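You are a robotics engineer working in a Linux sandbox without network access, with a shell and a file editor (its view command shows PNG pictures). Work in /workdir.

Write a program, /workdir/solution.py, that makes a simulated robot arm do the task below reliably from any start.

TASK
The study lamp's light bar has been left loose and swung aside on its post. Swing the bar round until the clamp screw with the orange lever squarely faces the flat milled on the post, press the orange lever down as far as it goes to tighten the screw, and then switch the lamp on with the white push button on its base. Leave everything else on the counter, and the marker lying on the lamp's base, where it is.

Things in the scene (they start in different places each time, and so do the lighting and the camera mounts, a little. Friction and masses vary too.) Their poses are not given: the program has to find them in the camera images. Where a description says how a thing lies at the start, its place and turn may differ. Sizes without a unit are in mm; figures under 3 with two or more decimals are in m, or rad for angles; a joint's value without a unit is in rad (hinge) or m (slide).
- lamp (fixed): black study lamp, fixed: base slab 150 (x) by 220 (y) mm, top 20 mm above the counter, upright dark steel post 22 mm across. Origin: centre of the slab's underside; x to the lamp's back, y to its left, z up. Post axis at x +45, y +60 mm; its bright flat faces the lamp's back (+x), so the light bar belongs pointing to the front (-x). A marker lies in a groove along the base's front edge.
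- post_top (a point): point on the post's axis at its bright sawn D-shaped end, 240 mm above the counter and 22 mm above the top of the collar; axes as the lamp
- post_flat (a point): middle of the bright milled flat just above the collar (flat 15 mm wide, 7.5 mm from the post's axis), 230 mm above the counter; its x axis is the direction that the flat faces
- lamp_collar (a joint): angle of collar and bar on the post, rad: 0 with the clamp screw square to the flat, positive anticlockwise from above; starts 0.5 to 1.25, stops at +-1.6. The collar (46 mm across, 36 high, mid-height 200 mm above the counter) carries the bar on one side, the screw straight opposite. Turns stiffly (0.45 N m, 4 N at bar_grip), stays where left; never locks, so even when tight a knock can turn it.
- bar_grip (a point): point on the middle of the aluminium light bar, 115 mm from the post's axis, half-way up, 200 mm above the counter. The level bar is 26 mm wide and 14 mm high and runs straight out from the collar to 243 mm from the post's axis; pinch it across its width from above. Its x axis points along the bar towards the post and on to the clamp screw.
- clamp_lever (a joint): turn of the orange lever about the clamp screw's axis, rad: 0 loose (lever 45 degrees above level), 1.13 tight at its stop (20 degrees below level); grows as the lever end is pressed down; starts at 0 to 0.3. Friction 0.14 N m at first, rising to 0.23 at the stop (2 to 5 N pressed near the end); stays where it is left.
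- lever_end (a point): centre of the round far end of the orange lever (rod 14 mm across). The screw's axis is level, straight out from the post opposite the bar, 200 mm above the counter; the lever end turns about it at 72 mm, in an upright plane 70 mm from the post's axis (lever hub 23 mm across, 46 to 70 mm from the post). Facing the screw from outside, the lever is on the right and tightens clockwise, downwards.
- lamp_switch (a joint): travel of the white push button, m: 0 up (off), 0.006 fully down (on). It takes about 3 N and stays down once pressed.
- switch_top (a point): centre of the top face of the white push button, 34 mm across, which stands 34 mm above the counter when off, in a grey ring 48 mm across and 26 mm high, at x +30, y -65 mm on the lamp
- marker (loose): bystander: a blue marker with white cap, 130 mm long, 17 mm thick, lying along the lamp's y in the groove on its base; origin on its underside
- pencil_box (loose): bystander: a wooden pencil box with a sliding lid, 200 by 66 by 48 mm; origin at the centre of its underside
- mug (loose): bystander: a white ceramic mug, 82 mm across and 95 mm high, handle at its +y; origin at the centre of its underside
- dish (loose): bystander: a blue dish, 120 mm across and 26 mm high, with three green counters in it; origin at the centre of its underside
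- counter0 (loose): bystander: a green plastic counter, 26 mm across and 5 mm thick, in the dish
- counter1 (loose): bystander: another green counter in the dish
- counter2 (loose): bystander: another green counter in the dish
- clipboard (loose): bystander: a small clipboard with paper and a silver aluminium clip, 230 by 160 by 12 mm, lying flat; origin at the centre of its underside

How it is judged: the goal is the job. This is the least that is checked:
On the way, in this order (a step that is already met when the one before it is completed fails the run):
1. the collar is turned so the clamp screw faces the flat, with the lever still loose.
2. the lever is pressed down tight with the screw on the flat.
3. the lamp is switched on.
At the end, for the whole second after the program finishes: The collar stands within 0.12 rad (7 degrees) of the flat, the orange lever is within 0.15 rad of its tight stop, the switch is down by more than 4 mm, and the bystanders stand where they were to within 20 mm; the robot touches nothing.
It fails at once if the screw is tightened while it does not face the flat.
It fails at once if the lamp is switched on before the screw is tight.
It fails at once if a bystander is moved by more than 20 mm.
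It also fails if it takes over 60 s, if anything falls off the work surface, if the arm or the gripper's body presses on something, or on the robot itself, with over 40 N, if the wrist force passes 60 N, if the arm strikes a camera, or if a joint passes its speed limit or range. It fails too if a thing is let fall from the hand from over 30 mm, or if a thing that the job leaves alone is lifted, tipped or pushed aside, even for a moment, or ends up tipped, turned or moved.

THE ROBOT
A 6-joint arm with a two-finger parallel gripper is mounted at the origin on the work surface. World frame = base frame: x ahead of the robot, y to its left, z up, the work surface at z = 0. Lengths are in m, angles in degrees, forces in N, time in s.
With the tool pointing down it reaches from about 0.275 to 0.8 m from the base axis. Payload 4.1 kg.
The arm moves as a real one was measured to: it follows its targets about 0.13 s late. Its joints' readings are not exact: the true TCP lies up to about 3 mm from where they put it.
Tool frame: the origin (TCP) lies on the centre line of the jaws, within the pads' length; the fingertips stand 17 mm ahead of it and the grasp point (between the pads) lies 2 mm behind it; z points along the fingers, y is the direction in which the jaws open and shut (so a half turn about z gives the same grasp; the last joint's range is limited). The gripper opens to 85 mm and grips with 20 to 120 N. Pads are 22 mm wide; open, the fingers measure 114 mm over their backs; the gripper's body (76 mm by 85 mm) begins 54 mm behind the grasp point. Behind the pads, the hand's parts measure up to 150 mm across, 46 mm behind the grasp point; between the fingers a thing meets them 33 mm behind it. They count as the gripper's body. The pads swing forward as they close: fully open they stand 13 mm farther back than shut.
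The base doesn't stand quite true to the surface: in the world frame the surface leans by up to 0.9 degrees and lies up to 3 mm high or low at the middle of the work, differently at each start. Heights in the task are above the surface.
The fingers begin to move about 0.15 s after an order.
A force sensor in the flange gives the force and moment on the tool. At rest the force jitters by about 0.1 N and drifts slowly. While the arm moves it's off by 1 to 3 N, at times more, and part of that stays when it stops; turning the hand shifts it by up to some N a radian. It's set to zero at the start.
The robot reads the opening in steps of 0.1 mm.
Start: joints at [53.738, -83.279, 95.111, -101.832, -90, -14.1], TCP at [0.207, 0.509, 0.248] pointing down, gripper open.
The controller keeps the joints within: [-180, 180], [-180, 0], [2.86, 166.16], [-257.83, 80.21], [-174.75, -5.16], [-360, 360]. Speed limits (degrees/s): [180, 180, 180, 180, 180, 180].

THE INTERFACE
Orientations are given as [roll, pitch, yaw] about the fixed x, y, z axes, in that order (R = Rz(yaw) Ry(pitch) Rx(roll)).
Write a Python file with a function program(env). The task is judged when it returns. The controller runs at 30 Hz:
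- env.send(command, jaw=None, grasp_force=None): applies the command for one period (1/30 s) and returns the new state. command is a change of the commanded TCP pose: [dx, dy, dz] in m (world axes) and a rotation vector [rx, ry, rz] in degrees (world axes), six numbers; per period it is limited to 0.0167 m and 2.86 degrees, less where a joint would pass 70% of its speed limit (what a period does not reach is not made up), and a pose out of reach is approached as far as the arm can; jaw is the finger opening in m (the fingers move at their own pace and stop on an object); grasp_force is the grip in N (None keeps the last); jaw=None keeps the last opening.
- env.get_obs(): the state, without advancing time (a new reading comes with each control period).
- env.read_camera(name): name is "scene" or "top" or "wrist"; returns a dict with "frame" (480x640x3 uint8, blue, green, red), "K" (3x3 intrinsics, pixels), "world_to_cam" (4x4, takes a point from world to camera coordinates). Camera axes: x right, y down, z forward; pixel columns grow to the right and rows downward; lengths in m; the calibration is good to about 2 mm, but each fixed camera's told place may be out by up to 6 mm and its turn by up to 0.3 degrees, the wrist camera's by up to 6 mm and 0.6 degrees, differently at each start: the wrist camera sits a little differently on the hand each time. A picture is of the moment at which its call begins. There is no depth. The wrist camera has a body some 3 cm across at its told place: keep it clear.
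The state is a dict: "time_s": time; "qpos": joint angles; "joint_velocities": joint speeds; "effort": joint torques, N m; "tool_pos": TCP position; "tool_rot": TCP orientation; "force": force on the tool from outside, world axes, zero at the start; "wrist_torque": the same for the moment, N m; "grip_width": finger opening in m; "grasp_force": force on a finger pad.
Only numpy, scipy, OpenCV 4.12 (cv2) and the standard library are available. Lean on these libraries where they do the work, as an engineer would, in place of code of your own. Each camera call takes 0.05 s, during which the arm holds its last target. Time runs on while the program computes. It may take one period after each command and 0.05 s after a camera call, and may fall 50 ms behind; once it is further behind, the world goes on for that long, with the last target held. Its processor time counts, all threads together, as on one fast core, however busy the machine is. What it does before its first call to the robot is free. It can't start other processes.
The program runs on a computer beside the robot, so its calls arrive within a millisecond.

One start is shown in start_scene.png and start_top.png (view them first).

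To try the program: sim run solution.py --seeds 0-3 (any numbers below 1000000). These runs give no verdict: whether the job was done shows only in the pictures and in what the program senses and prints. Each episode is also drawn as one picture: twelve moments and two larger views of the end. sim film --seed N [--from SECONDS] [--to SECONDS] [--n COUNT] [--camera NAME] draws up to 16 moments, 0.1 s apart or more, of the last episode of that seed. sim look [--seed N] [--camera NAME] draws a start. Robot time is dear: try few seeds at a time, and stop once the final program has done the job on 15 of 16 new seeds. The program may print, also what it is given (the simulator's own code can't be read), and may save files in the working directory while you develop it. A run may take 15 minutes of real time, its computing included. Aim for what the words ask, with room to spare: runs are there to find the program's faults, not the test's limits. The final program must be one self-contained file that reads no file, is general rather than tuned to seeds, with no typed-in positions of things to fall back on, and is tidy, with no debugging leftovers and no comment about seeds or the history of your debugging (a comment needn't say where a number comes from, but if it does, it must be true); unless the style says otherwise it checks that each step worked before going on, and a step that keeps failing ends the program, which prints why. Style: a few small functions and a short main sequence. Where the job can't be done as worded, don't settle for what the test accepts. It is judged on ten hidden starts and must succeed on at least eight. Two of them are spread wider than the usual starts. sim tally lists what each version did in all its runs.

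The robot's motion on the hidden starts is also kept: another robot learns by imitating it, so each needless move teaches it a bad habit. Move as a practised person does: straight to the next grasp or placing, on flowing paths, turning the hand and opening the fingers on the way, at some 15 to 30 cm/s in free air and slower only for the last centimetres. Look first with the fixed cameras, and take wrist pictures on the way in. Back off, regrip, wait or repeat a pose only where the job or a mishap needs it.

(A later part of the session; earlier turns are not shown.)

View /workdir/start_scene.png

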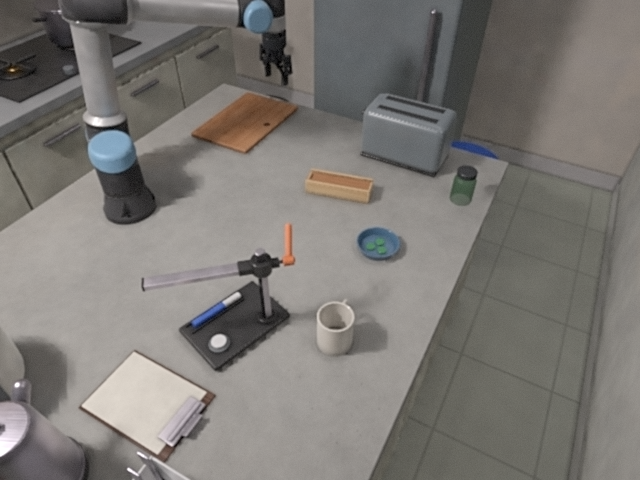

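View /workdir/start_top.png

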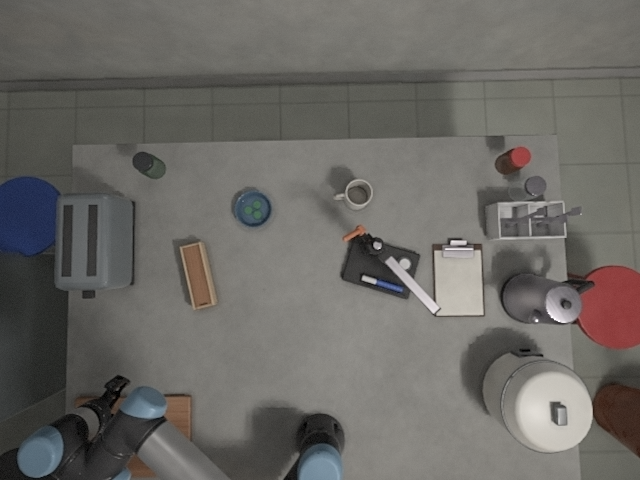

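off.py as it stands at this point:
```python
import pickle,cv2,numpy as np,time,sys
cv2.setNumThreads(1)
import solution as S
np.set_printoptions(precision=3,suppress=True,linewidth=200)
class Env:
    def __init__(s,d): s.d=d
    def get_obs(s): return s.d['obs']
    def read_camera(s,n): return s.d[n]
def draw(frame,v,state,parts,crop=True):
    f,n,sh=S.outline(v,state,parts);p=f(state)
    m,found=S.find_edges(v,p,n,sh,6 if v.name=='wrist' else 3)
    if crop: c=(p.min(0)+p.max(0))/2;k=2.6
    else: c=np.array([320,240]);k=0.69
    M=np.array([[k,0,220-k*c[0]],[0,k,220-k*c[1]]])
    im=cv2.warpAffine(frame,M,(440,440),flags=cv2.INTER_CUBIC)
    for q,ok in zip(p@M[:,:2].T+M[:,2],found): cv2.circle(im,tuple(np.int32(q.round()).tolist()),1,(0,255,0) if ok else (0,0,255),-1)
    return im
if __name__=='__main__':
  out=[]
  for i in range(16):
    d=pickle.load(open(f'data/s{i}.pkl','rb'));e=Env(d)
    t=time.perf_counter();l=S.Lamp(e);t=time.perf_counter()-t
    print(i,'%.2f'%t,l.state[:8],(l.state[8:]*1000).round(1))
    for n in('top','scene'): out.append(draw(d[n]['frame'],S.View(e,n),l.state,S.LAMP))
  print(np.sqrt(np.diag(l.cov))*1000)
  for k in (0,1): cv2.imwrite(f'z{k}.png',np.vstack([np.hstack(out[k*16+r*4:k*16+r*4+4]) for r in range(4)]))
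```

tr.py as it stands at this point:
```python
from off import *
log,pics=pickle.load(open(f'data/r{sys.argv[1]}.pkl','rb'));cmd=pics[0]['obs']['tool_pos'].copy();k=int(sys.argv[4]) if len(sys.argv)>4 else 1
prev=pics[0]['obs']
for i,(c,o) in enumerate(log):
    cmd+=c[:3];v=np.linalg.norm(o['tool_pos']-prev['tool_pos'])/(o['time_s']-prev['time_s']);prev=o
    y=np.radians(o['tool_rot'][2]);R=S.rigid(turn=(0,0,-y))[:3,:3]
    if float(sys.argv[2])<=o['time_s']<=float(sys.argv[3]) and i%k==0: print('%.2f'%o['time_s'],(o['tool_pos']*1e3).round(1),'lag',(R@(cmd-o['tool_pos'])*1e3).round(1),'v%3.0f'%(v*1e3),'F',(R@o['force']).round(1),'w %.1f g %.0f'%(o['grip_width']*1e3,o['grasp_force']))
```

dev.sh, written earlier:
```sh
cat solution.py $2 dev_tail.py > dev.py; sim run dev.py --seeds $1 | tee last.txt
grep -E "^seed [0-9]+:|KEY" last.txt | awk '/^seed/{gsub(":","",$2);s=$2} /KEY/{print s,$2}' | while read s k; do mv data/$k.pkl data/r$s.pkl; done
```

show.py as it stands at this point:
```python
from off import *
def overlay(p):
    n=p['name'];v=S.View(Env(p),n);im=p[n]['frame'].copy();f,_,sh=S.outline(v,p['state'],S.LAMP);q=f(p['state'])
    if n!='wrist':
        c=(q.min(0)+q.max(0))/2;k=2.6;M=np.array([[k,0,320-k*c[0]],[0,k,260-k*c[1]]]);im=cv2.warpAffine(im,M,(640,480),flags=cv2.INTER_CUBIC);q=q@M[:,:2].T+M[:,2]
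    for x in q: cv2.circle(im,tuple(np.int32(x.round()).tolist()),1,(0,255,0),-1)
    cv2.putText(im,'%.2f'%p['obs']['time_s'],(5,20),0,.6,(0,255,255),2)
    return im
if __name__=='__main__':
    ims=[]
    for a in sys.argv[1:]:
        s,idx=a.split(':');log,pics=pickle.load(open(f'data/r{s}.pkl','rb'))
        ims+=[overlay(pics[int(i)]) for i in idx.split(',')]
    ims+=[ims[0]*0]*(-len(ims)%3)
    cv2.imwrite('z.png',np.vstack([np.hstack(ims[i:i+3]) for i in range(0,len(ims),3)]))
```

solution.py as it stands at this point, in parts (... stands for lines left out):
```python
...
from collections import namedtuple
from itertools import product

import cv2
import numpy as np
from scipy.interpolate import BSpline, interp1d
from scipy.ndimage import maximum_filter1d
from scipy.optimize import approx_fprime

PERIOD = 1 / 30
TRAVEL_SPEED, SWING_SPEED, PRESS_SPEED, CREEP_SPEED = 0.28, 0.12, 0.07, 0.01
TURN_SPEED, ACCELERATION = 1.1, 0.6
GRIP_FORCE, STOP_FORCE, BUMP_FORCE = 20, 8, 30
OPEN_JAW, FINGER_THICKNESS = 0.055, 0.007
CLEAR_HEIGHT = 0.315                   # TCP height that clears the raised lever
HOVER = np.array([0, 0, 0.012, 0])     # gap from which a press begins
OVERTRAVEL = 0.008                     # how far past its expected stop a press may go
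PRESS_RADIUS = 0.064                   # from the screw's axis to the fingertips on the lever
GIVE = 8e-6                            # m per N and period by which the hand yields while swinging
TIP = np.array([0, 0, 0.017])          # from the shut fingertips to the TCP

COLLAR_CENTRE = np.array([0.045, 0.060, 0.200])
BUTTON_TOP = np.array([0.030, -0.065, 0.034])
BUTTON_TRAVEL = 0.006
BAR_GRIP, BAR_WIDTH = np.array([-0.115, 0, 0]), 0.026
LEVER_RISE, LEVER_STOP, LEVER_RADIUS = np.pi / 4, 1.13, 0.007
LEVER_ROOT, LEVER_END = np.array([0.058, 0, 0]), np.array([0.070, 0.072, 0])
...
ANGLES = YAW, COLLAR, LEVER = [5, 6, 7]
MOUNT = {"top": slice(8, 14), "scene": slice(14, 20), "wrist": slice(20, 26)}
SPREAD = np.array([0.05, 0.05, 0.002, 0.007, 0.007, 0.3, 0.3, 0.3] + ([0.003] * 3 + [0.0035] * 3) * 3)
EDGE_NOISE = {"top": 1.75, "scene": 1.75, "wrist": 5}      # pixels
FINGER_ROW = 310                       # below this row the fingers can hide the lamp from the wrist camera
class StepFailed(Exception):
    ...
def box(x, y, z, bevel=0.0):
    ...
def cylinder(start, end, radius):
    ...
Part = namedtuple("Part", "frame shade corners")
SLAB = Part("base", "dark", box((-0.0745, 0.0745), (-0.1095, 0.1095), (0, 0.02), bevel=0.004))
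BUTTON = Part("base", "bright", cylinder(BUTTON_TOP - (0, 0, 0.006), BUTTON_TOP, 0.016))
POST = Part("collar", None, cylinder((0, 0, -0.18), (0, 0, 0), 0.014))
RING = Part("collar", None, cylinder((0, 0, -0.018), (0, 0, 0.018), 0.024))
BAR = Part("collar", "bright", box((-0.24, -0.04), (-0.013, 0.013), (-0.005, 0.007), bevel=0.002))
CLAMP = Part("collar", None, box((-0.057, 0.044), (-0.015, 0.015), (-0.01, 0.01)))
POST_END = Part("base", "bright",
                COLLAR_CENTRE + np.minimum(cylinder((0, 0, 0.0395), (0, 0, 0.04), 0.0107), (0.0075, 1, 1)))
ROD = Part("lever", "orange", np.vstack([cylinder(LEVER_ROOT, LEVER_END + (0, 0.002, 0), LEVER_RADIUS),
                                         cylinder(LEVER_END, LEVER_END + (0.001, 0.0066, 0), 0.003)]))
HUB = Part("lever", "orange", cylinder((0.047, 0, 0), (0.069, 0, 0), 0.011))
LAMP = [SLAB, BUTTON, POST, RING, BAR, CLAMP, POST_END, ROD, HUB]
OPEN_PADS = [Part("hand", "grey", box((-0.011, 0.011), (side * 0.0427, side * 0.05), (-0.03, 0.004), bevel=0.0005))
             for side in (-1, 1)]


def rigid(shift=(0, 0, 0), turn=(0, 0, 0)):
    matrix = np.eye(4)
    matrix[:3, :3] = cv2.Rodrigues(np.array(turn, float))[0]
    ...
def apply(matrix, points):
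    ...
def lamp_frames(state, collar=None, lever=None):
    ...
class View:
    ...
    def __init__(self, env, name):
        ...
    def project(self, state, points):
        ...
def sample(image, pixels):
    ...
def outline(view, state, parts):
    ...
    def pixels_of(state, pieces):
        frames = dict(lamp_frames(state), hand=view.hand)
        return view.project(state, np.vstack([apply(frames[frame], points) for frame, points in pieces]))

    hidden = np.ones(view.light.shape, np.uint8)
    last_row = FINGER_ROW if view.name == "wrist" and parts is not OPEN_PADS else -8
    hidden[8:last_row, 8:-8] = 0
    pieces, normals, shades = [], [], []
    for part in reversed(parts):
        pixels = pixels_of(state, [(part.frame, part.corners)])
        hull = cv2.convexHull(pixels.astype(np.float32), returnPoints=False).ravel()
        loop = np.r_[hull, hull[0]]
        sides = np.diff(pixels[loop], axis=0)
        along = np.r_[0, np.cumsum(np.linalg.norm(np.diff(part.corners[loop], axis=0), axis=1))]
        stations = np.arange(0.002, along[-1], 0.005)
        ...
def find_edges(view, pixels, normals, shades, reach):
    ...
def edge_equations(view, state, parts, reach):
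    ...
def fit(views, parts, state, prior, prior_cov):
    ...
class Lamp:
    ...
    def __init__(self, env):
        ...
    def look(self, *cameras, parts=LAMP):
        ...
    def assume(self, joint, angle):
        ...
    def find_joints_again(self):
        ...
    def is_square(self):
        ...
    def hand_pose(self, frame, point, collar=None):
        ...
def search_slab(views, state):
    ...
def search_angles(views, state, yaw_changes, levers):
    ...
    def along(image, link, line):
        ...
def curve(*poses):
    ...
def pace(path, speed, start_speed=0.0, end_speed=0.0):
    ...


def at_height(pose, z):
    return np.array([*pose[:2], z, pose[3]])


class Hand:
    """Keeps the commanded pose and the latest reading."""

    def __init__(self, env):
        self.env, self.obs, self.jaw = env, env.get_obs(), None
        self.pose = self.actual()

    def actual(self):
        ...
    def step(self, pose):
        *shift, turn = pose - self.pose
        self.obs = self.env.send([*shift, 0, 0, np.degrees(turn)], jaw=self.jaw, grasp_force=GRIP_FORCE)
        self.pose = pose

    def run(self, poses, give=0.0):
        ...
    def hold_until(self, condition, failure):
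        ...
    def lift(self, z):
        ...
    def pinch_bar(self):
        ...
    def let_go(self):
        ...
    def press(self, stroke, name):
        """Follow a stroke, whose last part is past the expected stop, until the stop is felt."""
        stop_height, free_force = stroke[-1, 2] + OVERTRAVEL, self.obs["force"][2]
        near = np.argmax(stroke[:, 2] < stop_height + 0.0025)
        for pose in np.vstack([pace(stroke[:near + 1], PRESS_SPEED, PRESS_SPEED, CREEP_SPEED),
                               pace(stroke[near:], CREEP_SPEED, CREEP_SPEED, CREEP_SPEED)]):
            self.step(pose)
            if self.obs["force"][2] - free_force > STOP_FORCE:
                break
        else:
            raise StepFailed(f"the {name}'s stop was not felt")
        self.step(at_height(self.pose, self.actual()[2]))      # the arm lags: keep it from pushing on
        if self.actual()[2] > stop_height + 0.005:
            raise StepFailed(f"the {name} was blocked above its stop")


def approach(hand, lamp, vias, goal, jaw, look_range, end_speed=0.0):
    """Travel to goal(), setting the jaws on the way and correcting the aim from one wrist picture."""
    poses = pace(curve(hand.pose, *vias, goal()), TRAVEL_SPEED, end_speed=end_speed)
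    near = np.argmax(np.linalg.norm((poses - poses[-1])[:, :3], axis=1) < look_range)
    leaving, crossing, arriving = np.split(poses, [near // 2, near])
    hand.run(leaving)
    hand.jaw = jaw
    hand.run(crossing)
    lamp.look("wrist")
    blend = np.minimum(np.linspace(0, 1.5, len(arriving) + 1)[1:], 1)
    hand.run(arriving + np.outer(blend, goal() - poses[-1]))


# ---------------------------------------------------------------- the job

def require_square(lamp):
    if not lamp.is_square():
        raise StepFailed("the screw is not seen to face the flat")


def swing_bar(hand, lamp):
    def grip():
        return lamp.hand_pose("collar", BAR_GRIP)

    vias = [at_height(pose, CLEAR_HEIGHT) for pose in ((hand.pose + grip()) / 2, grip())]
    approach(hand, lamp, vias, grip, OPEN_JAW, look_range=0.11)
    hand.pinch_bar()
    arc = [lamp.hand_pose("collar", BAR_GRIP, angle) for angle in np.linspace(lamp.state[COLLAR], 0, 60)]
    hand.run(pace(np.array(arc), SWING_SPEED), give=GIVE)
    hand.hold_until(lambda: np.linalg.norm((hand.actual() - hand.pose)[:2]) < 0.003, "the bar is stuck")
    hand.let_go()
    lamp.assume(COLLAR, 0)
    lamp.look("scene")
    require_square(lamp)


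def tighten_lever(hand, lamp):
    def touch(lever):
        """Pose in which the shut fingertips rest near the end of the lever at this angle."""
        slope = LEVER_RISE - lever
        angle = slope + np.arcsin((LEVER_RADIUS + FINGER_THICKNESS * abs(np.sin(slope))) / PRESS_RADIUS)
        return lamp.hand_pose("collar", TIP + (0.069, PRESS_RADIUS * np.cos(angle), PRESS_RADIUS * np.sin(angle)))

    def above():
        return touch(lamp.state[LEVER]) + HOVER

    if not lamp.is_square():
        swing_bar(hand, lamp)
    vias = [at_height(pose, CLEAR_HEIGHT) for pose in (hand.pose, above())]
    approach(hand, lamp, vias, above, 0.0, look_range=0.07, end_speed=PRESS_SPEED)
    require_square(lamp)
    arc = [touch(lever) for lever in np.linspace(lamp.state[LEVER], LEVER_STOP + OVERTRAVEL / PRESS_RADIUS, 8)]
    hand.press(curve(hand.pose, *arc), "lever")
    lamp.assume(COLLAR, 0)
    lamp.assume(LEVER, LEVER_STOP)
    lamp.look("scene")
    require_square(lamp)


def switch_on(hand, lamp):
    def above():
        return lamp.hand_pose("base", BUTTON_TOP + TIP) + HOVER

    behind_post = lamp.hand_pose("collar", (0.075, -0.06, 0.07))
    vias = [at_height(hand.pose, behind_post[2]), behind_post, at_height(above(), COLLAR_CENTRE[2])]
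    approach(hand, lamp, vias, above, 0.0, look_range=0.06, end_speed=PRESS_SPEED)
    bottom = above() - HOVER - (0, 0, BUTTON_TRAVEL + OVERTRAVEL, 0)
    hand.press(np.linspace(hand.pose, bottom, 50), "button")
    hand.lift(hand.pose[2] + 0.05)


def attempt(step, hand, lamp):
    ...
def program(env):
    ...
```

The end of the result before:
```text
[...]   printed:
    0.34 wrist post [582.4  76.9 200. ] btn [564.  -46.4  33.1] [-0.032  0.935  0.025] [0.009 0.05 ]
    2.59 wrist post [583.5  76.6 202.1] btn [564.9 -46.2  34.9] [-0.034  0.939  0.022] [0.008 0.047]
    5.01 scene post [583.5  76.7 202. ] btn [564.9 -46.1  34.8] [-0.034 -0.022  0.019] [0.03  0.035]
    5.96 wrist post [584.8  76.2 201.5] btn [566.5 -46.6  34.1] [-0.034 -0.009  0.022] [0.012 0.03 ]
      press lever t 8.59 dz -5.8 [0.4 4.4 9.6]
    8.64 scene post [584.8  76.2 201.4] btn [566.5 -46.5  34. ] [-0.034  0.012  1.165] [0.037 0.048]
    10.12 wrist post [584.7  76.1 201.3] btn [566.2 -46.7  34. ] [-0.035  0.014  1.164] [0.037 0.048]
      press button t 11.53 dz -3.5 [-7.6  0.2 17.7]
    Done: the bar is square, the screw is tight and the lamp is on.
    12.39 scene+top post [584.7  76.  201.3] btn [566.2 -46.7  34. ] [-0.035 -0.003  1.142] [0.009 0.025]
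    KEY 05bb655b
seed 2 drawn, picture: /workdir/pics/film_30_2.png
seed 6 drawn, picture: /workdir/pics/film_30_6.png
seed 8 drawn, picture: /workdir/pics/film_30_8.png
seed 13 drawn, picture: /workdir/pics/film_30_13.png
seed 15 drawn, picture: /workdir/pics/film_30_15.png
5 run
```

```bash
cd /workdir; cat > pads.py <<'E'
from off import *
out=[]
for i in range(16):
    d=pickle.load(open(f'data/s{i}.pkl','rb'));v=S.View(Env(d),'wrist');p=np.zeros(26);C=np.diag(S.SPREAD**2)
    a,_=S.fit([v],S.OPEN_PADS,p,p,C);b,_=S.fit([v],S.OPEN_PADS,a,p,C);b,_=S.fit([v],S.OPEN_PADS,b,p,C)
    print(i,(a[20:23]*1e3).round(1),(b[20:23]*1e3).round(1))
    f,n,sh=S.outline(v,a,S.OPEN_PADS);im=d['wrist']['frame'].copy()
    for q in f(a): cv2.circle(im,tuple(np.int32(q.round()).tolist()),2,(0,255,0),-1)
    out.append(im[300:,:460])
cv2.imwrite('z.png',np.vstack([np.hstack(out[r*4:r*4+4]) for r in range(4)]))
E
python3 pads.py
```

View /workdir/z.png

```text
0 [ 2.   2.9 -0.8] [ 2.   2.9 -0.8]
1 [-3.6  2.2 -0. ] [-3.5  2.1 -0.1]
2 [0.9 3.1 1.6] [0.9 3.1 1.6]
3 [ 0.3 -0.1 -2. ] [ 0.4 -0.1 -2. ]
4 [ 0.2 -1.7  2.3] [ 0.2 -1.8  2.3]
5 [ 1.4 -4.1 -0.1] [ 1.4 -4.1 -0.1]
6 [ 1.9  0.9 -3.3] [ 1.9  0.9 -3.3]
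7 [-1.3  0.4 -0.9] [-1.3  0.4 -0.9]
8 [-1.9  0.9 -0.2] [-1.9  1.  -0.2]
9 [ 2.5 -0.1 -0.8] [ 2.5 -0.1 -0.8]
10 [-3.3  2.6  2.2] [-3.3  2.6  2.2]
11 [1.7 3.2 2.3] [1.7 3.2 2.4]
12 [-0.3 -1.1 -3.2] [-0.3 -1.2 -3.2]
13 [ 3.   0.3 -1.3] [ 3.   0.3 -1.3]
14 [ 1.5  2.1 -0. ] [ 1.5  2.1 -0. ]
15 [-5.   0.6 -2.8] [-5.  -0.4 -2.9]
```

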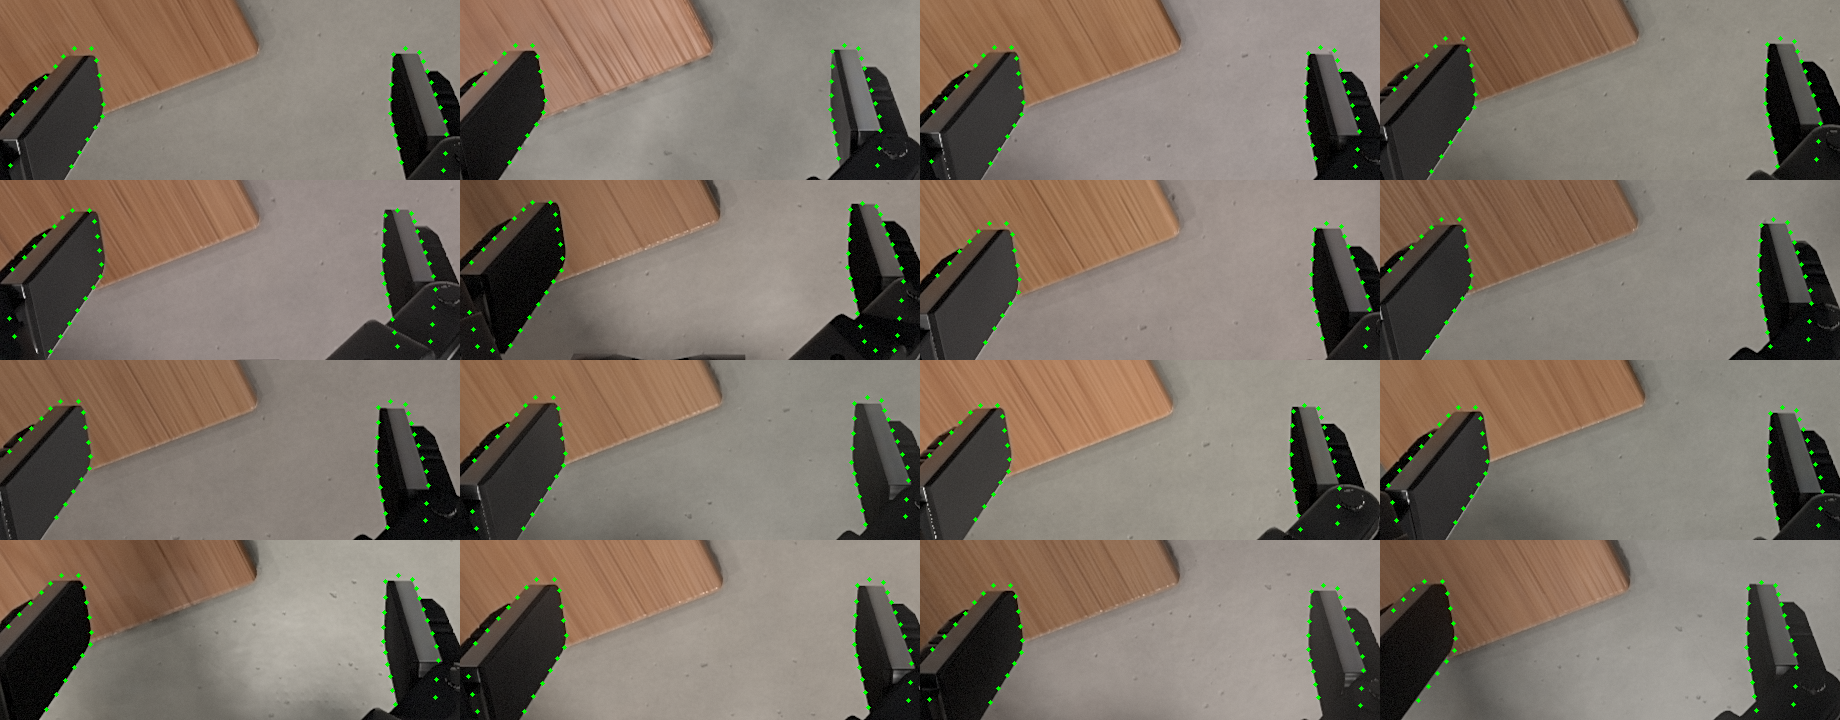

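```bash
cd /workdir; sed -i 's/stations = np.arange(0.002, along\[-1\], 0.005)/stations = np.arange(0.001, along[-1], 0.0015 if part.frame == "hand" else 0.005)/' solution.py
cat > pads2.py <<'E'
from off import *
V=[S.View(Env(pickle.load(open(f'data/s{i}.pkl','rb'))),'wrist') for i in range(16)]
def mk(w,z):
    return [S.Part("hand",sh,S.box(x,side*np.array(y),zz,b)) for side in(-1,1) for sh,x,y,zz,b in
      (("grey",(-w,w),(.0427,.049),(-.03,z),.0005),(None,(-.013,.013),(.047,.07),(-.04,-.002),0),(None,(-.016,.016),(.038,.07),(-.04,-.026),0))]
for w in(.0095,.010,.0105,.011):
  for z in(.002,.004):
    S.OPEN_PADS=P=mk(w,z);M=[];R=[]
    for v in V:
        p=np.zeros(26);a,C=S.fit([v],P,p,p,np.diag(S.SPREAD**2));M.append(a[20:23]*1e3);R.append(abs(S.edge_equations(v,a,P,2)[1]).mean()*5)
    print(w,z,'res %.2f'%np.mean(R),np.mean(M,0),np.array(M)[:,2].round(1),np.linalg.norm(M,axis=1).max().round(1))
print(np.sqrt(np.diag(C))[20:23]*1e3)
E
python3 pads2.py
```

```text
0.0095 0.002 res 0.94 [0.262 0.533 1.91 ] [ 1.5  2.2  4.   0.1  5.5  3.7 -1.4  1.4  1.8  1.5  4.2  5.2 -1.1  0.7  2.3 -1. ] 6.5
0.0095 0.004 res 0.95 [0.171 1.255 0.401] [-0.2  0.7  2.5 -1.6  4.3  2.2 -3.  -0.2  0.2 -0.2  3.5  3.8 -2.8 -0.9  0.6 -2.6] 5.7
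0.01 0.002 res 0.60 [0.167 0.586 1.792] [ 1.3  2.   3.9 -0.1  5.6  3.5 -1.5  1.2  1.6  1.3  4.6  5.1 -1.3  0.5  2.1 -1.2] 6.4
0.01 0.004 res 0.69 [0.103 1.262 0.188] [-0.4  0.5  2.3 -1.8  4.2  1.9 -3.3 -0.4 -0.  -0.5  3.5  3.5 -2.9 -1.2  0.4 -2.9] 5.8
0.0105 0.002 res 0.85 [0.057 0.649 1.549] [ 1.1  1.9  3.5 -0.4  5.4  3.2 -1.7  1.1  1.3  1.   4.8  4.6 -1.6  0.2  1.8 -1.4] 6.1
0.0105 0.004 res 1.02 [ 0.017  1.323 -0.013] [-0.6  0.4  2.1 -2.   4.   1.7 -3.6 -0.6 -0.2 -0.7  3.4  3.1 -3.1 -1.4  0.3 -3. ] 5.9
0.011 0.002 res 1.48 [-0.009  0.693  1.322] [ 0.9  1.6  3.2 -0.6  5.1  3.  -1.9  0.9  1.1  0.7  4.4  4.3 -1.7 -0.   1.6 -1.6] 5.8
0.011 0.004 res 1.48 [-0.032  1.314 -0.381] [-0.9  0.1  1.6 -2.3  3.5  1.3 -3.9 -0.9 -0.5 -1.1  2.9  2.6 -3.4 -1.8 -0.1 -3.3] 6.1
[0.648 0.758 0.961]
```

```bash
cd /workdir; python3 - <<'E'
s=open('solution.py').read()
a=s.index('OPEN_PADS =');b=s.index('def rigid')
s=s[:a]+'''OPEN_FINGER = [Part("hand", "grey", box((-0.01, 0.01), (0.0427, 0.049), (-0.03, 0.0035), bevel=0.0005)),  # pad
               Part("hand", None, box((-0.013, 0.013), (0.047, 0.07), (-0.04, -0.002))),                  # its back
               Part("hand", None, box((-0.016, 0.016), (0.038, 0.07), (-0.04, -0.026)))]                  # knuckle
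OPEN_FINGERS = OPEN_FINGER + [part._replace(corners=part.corners * (1, -1, 1)) for part in OPEN_FINGER]


'''+s[b:]
s=s.replace('OPEN_PADS','OPEN_FINGERS')
open('solution.py','w').write(s)
E
cat > replay.py <<'E'
from off import *
for s in sys.argv[1:]:
    log,pics=pickle.load(open(f'data/r{s}.pkl','rb'))
    d={p['name']:p[p['name']] for p in pics[:3]};d['obs']=pics[0]['obs'];l=S.Lamp(Env(d));zb=min(o['tool_pos'][2] for c,o in log)-.011
    zs=[l.hand_pose('base',S.BUTTON_TOP)[2]-zb];m=l.state[20:26]*1e3
    for k in range(3,8):
        if k in(4,6): l.assume(6,0)
        if k==6: l.assume(7,1.13)
        l.env=Env(pics[k]);l.look(pics[k]['name']);zs.append(l.hand_pose('base',S.BUTTON_TOP)[2]-zb)
    print(s,'touch %.1f'%(zb*1e3),(np.array(zs)*1e3).round(1),m[:3].round(1),(l.state[20:]*1e3).round(1),(l.state[3:5]*1e3).round(1))
E
python3 replay.py 1 2 6 8 9 12 13 15; python3 show.py 15:3,5,7,6,8,9; python3 tr.py 15 6.6 8.8 3
```

View /workdir/z.png

```text
1 touch 33.8 [-1.1 -0.9 -1.  -1.3 -1.3 -1. ] [-3.5  2.7  0.8] [-3.6  2.8  0.8  0.4 -1.  -3.1] [-2.3  7.5]
2 touch 32.4 [ 0.6 -0.6 -0.8 -0.8 -0.9 -0.6] [1.1 3.5 2.7] [ 0.5  4.   3.2  0.6  3.2 -2. ] [10.2 -0.8]
6 touch 37.2 [-2.7 -1.5 -1.6 -1.8 -1.8 -1.6] [ 1.9  1.6 -2.8] [ 1.9  1.4 -3.  -0.4 -0.5 -4.9] [ 2.6 14.3]
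8 touch 33.4 [-0.   0.1 -0.1 -0.3 -0.3 -0.2] [-1.7  1.4  0.4] [-2.3  1.6  0.6  0.2  2.4 -2.3] [-1.4  4.1]
9 touch 34.2 [-0.3 -0.1 -0.2 -0.2 -0.3 -0.2] [2.6 0.5 0. ] [ 2.6  0.5 -0.5  3.1 -0.6 -3.1] [-3.4  4.4]
12 touch 34.1 [-1.1 -1.1 -1.2 -1.  -1.1 -0.9] [-0.3 -0.7 -2.6] [-0.3 -0.8 -2.9  0.9 -0.9 -3.5] [-4.4 -7.1]
13 touch 35.2 [-1.1 -1.3 -1.4 -0.8 -0.9 -0.4] [ 3.2  0.8 -0.8] [ 2.7  1.2 -1.5  3.8  4.  -3.1] [0.6 4.4]
15 touch 30.5 [2.6 4.6 4.5 3.9 3.8 3.7] [-5.   0.3 -2.4] [-4.4  0.5 -2.3  1.4 -6.1 -2.6] [ 9.7 -4.7]
6.62 [654.8 110.7 275.2] lag [ 0.1  3.1 -7.3] v 70 F [ 0.6 -1.8  1. ] w 0.0 g 0
6.72 [655.1 113.6 269.1] lag [ 0.   5.2 -6. ] v 67 F [ 0.7 -2.4  1.5] w 0.0 g 0
6.83 [655.4 118.1 264.2] lag [-0.   5.3 -6.4] v 67 F [-0.1 -1.3  4.4] w -0.0 g 1
6.92 [655.6 122.6 258.9] lag [-0.   4.7 -6.9] v 70 F [ 0.1 -1.5  3.5] w -0.0 g 1
7.03 [655.8 126.7 253.2] lag [ 0.   4.  -7.4] v 70 F [-1.8 -1.6  5.2] w -0.0 g 1
7.12 [655.9 130.1 247.2] lag [ 0.   3.2 -7.7] v 70 F [-0.5 -0.8  3.8] w 0.0 g 1
7.22 [656.1 132.9 240.7] lag [ 0.1  2.3 -8.1] v 70 F [-0.6 -0.9  4.7] w 0.0 g 2
7.33 [656.2 135.  234.1] lag [ 0.1  1.4 -8.3] v 70 F [-1.5 -0.   4.4] w 0.0 g 2
7.42 [656.3 136.4 227.2] lag [ 0.   0.4 -8.4] v 70 F [-0.4  1.   3.6] w 0.0 g 2
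7.53 [656.4 137.  220.3] lag [ 0.  -0.6 -8.2] v 69 F [-0.7  2.1  5.5] w -0.0 g 2
7.62 [656.4 136.9 214.1] lag [ 0.  -0.9 -4.4] v 56 F [0.4 2.5 4.5] w -0.0 g 2
7.72 [656.4 136.7 210.8] lag [-0.  -0.8 -2.1] v 24 F [0.4 3.2 3.6] w -0.0 g 2
7.83 [656.4 136.6 209.4] lag [-0.  -0.9 -1.6] v 12 F [0.6 2.6 4.2] w -0.0 g 2
7.92 [656.5 136.4 208.3] lag [-0.  -0.9 -1.5] v 10 F [1.1 3.4 4.7] w -0.0 g 2
8.03 [656.4 136.2 207.3] lag [-0.  -0.9 -1.5] v 10 F [0.2 4.1 4.1] w -0.0 g 2
8.12 [656.4 136.1 206.3] lag [-0.  -0.9 -1.5] v 10 F [0.4 4.2 3.8] w -0.0 g 2
8.22 [656.4 135.9 205.3] lag [-0.  -0.9 -1.5] v 10 F [0.8 3.9 4.5] w -0.0 g 2
8.32 [656.4 135.7 204.3] lag [-0.  -1.  -1.5] v 10 F [0.4 4.4 4.1] w -0.0 g 2
8.43 [656.4 135.5 203.4] lag [-0.  -1.  -1.5] v 10 F [0.4 3.8 3.6] w -0.0 g 2
8.53 [656.5 135.3 202.5] lag [-0.  -1.  -1.5] v  8 F [0.1 4.2 6.8] w -0.0 g 4
8.68 [656.6 135.1 202.5] lag [-0.1 -0.9  1. ] v  4 F [0.8 4.8 5.5] w -0.0 g 3
8.78 [656.3 134.7 203.9] lag [ 0.1 -0.6  5.9] v 24 F [ 1.1 -2.3  0.4] w -0.0 g 0
```

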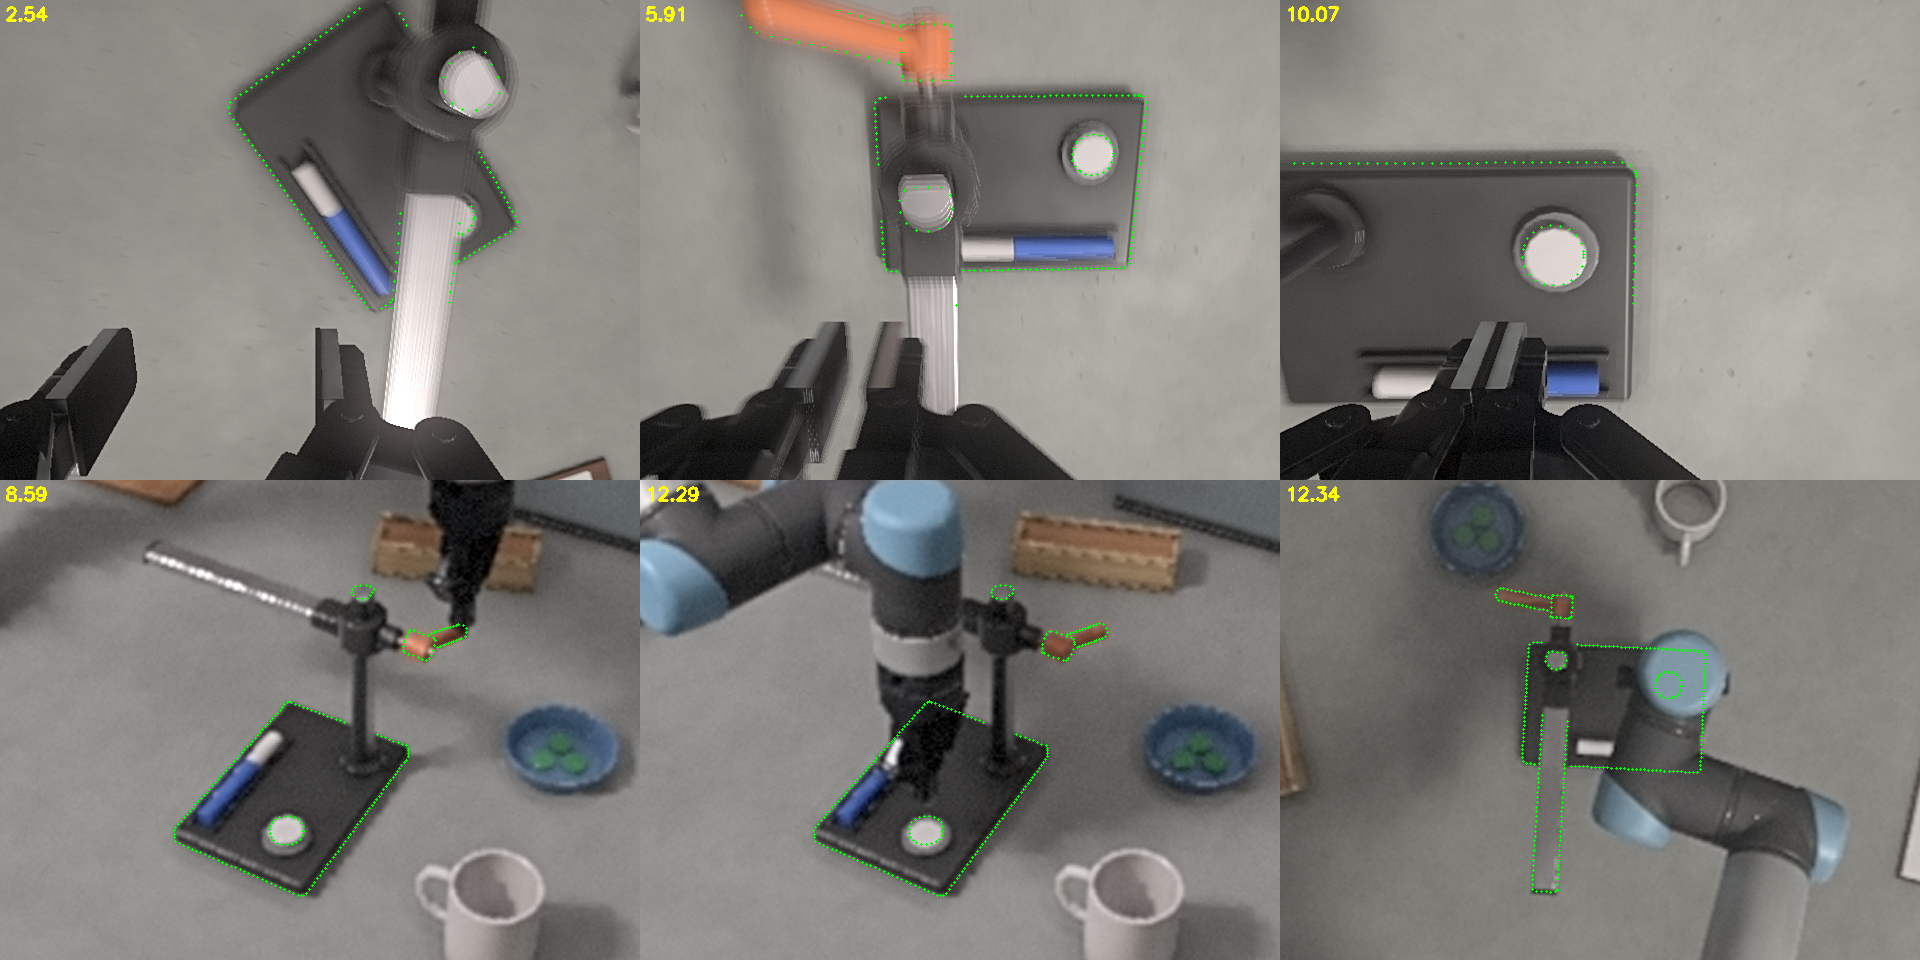

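```bash
cd /workdir; cat > ed.py <<'E'
s=open('solution.py').read()
def rep(a,b):
    global s
    assert s.count(a)==1,a
    s=s.replace(a,b)
def between(a,b,new):
    global s
    s=s[:s.index(a)]+new+s[s.index(b):]
between('def approach','# ---------------------------------------------------------------- the job','''def approach(hand, lamp, vias, goal, jaw, look_range, end_speed=0.0):
    """Travel to goal(), setting the jaws on the way and correcting the aim from one wrist picture."""
    path = curve(hand.pose, *vias, goal())
    near = max(1, np.argmax(np.linalg.norm((path - path[-1])[:, :3], axis=1) < look_range))
    leaving, crossing = np.array_split(pace(path[:near + 1], TRAVEL_SPEED, end_speed=ARRIVAL_SPEED), 2)
    slowing, arriving = np.split(pace(path[near:], ARRIVAL_SPEED, ARRIVAL_SPEED, end_speed), [LAG_PERIODS])
    hand.run(leaving)
    hand.jaw = jaw
    hand.run([*crossing, *slowing])
    lamp.look("wrist")
    blend = np.minimum(np.linspace(0, 1.5, len(arriving) + 1)[1:], 1)
    hand.run(arriving + np.outer(blend, goal() - path[-1]))


''')
between('PERIOD = 1','GRIP_FORCE,','''PERIOD, LAG_PERIODS = 1 / 30, 4
TRAVEL_SPEED, SWING_SPEED, PRESS_SPEED, CREEP_SPEED = 0.28, 0.12, 0.07, 0.01
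ARRIVAL_SPEED = 0.15                   # slow enough to keep the blur of wrist pictures small
TURN_SPEED, ACCELERATION = 1.1, 0.6
''')
rep('look_range=0.11','look_range=0.125');rep('look_range=0.07','look_range=0.085');rep('look_range=0.06','look_range=0.085')
rep('OVERTRAVEL = 0.008 ','OVERTRAVEL = 0.011 ')
rep('20, 8, 30','20, 8.5, 30')
rep('stop_height + 0.0025','stop_height + 0.003')
rep('OVERTRAVEL, self.obs["force"][2]','OVERTRAVEL, self.mean_lift')
rep('self.pose = self.actual()','self.pose, self.mean_lift = self.actual(), 0.0')
rep('        self.pose = pose\n','        self.pose = pose\n        self.mean_lift += 0.15 * (self.obs["force"][2] - self.mean_lift)\n')
s=s.replace('mean_lift','mean_force_z')
rep('"""Keeps the commanded pose and the latest reading."""','"""Keeps the commanded pose, the latest reading and a running mean of the vertical force."""')
open('solution.py','w').write(s)
E
python3 ed.py; bash dev.sh 15,10,100-103 | grep -vE "KEY|drawn"
```

```text
seed 15: ran (14.33 s, 0.1 s of it while the program computed)
  peaks (forces smoothed over 0.04 s; joint_speed as a share of its limit): {'wrist_N': 15.34, 'joint_speed': 0.4}
  printed:
    0.25 wrist post [582.4  77.  200. ] btn [563.9 -46.3  33.1] [-0.033  0.936  0.028] [0.009 0.048]
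    2.63 wrist post [582.7  76.2 201.1] btn [564.1 -46.8  34. ] [-0.034  0.938  0.027] [0.007 0.045]
    5.25 scene post [582.7  76.2 201. ] btn [564.1 -46.7  33.9] [-0.034 -0.03   0.019] [0.029 0.034]
    6.37 wrist post [584.1  76.2 200.4] btn [565.5 -46.8  33.2] [-0.035 -0.017  0.031] [0.011 0.025]
      press lever t 9.10 dz -4.8 [-0.2  4.1 12.2]
    9.15 scene post [584.1  76.2 200.3] btn [565.5 -46.8  33.1] [-0.034  0.016  1.16 ] [0.035 0.048]
    10.77 wrist post [584.   76.2 200.2] btn [565.  -46.7  33. ] [-0.036  0.019  1.161] [0.035 0.048]
      press button t 12.17 dz -2.5 [-8.  -0.1 16.5]
    Done: the bar is square, the screw is tight and the lamp is on.
    13.03 scene+top post [584.   76.1 200.2] btn [565.  -46.7  33. ] [-0.036  0.004  1.139] [0.009 0.025]
seed 10: ran (13.78 s, 0.12 s of it while the program computed)
  peaks (forces smoothed over 0.04 s; joint_speed as a share of its limit): {'wrist_N': 16.86, 'joint_speed': 0.4}
  printed:
    0.27 wrist post [608.4 -44.2 200.2] btn [ 565.  -161.8   33.7] [-0.221  0.899 -0.041] [0.008 0.05 ]
    2.95 wrist post [606.1 -43.8 200.4] btn [ 562.8 -161.4   34. ] [-0.215  0.894 -0.042] [0.007 0.048]
    5.57 scene post [606.1 -43.8 200.2] btn [ 562.7 -161.4   33.8] [-0.215 -0.023 -0.008] [0.025 0.032]
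    6.68 wrist post [606.6 -44.7 199.6] btn [ 563.4 -162.7   33.4] [-0.214 -0.015  0.006] [0.011 0.027]
      press lever t 8.95 dz -0.4 [-1.2 -0.9 10.9]
    9.00 scene post [606.6 -44.7 199.6] btn [ 563.4 -162.7   33.4] [-0.214  0.006  1.166] [0.027 0.042]
    10.62 wrist post [606.5 -44.8 199.7] btn [ 563.1 -162.6   33.4] [-0.214  0.007  1.166] [0.027 0.042]
      press button t 11.62 dz 1.6 [-6.3  4.3 18. ]
    Done: the bar is square, the screw is tight and the lamp is on.
    12.48 scene+top post [606.6 -44.9 199.8] btn [ 563.1 -162.6   33.5] [-0.215 -0.001  1.134] [0.008 0.024]
seed 100: ran (13.66 s, 0.16 s of it while the program computed)
  peaks (forces smoothed over 0.04 s; joint_speed as a share of its limit): {'wrist_N': 16.15, 'joint_speed': 0.43}
  printed:
    0.31 wrist post [500.8 159.3 199.6] btn [482.3  34.5  33.8] [-0.019  1.234  0.129] [0.008 0.045]
    2.42 wrist post [501.3 160.8 199.9] btn [483.   36.1  34. ] [-0.017  1.234  0.125] [0.007 0.043]
    5.34 scene post [501.4 160.9 199.6] btn [483.   35.9  33.9] [-0.016 -0.019  0.157] [0.031 0.032]
    6.49 wrist post [502.1 161.6 199.5] btn [483.7  36.5  34. ] [-0.016 -0.005  0.171] [0.012 0.027]
      press lever t 8.69 dz -1.3 [-5.8  1.6 11.6]
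    8.74 scene post [502.1 161.6 199.5] btn [483.7  36.5  33.9] [-0.015  0.037  1.193] [0.036 0.042]
    10.36 wrist post [501.9 161.7 199.8] btn [483.   36.7  34.2] [-0.017  0.04   1.193] [0.036 0.042]
      press button t 11.49 dz 0.1 [-9.4  2.  17.5]
    Done: the bar is square, the screw is tight and the lamp is on.
    12.36 scene+top post [501.9 161.6 199.9] btn [483.1  36.8  34.2] [-0.017 -0.002  1.126] [0.007 0.024]
seed 101: ran (13.87 s, 0.13 s of it while the program computed)
  peaks (forces smoothed over 0.04 s; joint_speed as a share of its limit): {'wrist_N': 16.24, 'joint_speed': 0.39}
  printed:
    0.28 wrist post [590.9 -95.6 199.3] btn [ 561.6 -217.8   33.1] [-0.122  0.724  0.248] [0.008 0.067]
    3.10 wrist post [592.8 -94.3 198.2] btn [ 564.5 -217.1   32.3] [-0.117  0.721  0.239] [0.007 0.066]
    5.52 scene post [592.8 -94.3 198.1] btn [ 564.3 -217.1   32.2] [-0.119 -0.013  0.253] [0.025 0.044]
    6.67 wrist post [592.4 -95.1 197.5] btn [ 564.1 -218.2   31.8] [-0.118 -0.004  0.267] [0.011 0.033]
      press lever t 8.90 dz -1.9 [ 1.5  0.7 12.3]
    8.95 scene post [592.4 -95.1 197.4] btn [ 564.  -218.2   31.7] [-0.119  0.013  1.176] [0.029 0.046]
    10.57 wrist post [592.3 -95.1 197.5] btn [ 563.8 -218.2   31.8] [-0.119  0.014  1.176] [0.029 0.046]
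      press button t 11.70 dz 0.4 [-4.7  2.9 17. ]
    Done: the bar is square, the screw is tight and the lamp is on.
    12.57 scene+top post [592.3 -95.2 197.5] btn [ 563.8 -218.1   31.8] [-0.119 -0.002  1.132] [0.01  0.025]
seed 102: ran (13.87 s, 0.07 s of it while the program computed)
  peaks (forces smoothed over 0.04 s; joint_speed as a share of its limit): {'wrist_N': 18.94, 'joint_speed': 0.42}
  printed:
    0.22 wrist post [503.8  11.9 200.1] btn [ 467.8 -107.7   33.4] [-0.168  1.027  0.086] [0.008 0.063]
    2.67 wrist post [504.7  11.  199.1] btn [ 469.6 -109.    32.4] [-0.163  1.023  0.078] [0.007 0.061]
    5.38 scene post [504.7  11.  198.9] btn [ 469.5 -109.    32.2] [-0.162 -0.037  0.096] [0.026 0.033]
    6.53 wrist post [504.5  10.1 197.8] btn [ 469.3 -110.1   31.3] [-0.161 -0.017  0.112] [0.011 0.027]
      press lever t 8.83 dz -1.9 [-3.2  1.  11.7]
    8.88 scene post [504.5  10.1 197.7] btn [ 469.3 -110.1   31.2] [-0.161 -0.013  1.15 ] [0.03  0.041]
    10.50 wrist post [504.6  10.2 197.9] btn [ 469.1 -109.7   31.3] [-0.162 -0.01   1.15 ] [0.03  0.041]
      press button t 11.70 dz -0.5 [-8.1  4.8 20.1]
    Done: the bar is square, the screw is tight and the lamp is on.
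    12.57 scene+top post [504.5  10.1 198. ] btn [ 469.1 -109.7   31.2] [-0.162 -0.014  1.124] [0.011 0.026]
seed 103: ran (14.31 s, 0.11 s of it while the program computed)
  peaks (forces smoothed over 0.04 s; joint_speed as a share of its limit): {'wrist_N': 14.04, 'joint_speed': 0.39}
  printed:
    0.26 wrist post [553.3 108.7 199.3] btn [566.8 -15.4  32.5] [0.219 1.141 0.065] [0.009 0.043]
    2.64 wrist post [554.  109.1 199. ] btn [567.8 -14.8  32.1] [0.22  1.141 0.058] [0.008 0.04 ]
    5.49 scene post [553.9 109.1 199.1] btn [567.8 -14.7  32.1] [ 0.22  -0.001  0.041] [0.027 0.034]
    6.61 wrist post [554.2 108.8 198.2] btn [568.1 -15.   31.2] [ 0.219 -0.009  0.032] [0.011 0.024]
      press lever t 9.31 dz -4.5 [-5.   1.8 12.4]
    9.36 scene post [554.2 108.8 198.3] btn [568.  -14.9  31.2] [0.218 0.007 1.174] [0.037 0.06 ]
    10.97 wrist post [554.2 108.6 198.1] btn [567.9 -15.2  31.1] [0.218 0.007 1.173] [0.037 0.059]
      press button t 12.14 dz -0.2 [-8.2 -0.4 15.1]
    Done: the bar is square, the screw is tight and the lamp is on.
    13.01 scene+top post [554.2 108.6 198.1] btn [567.8 -15.1  31. ] [0.217 0.004 1.144] [0.006 0.027]
6 run
```

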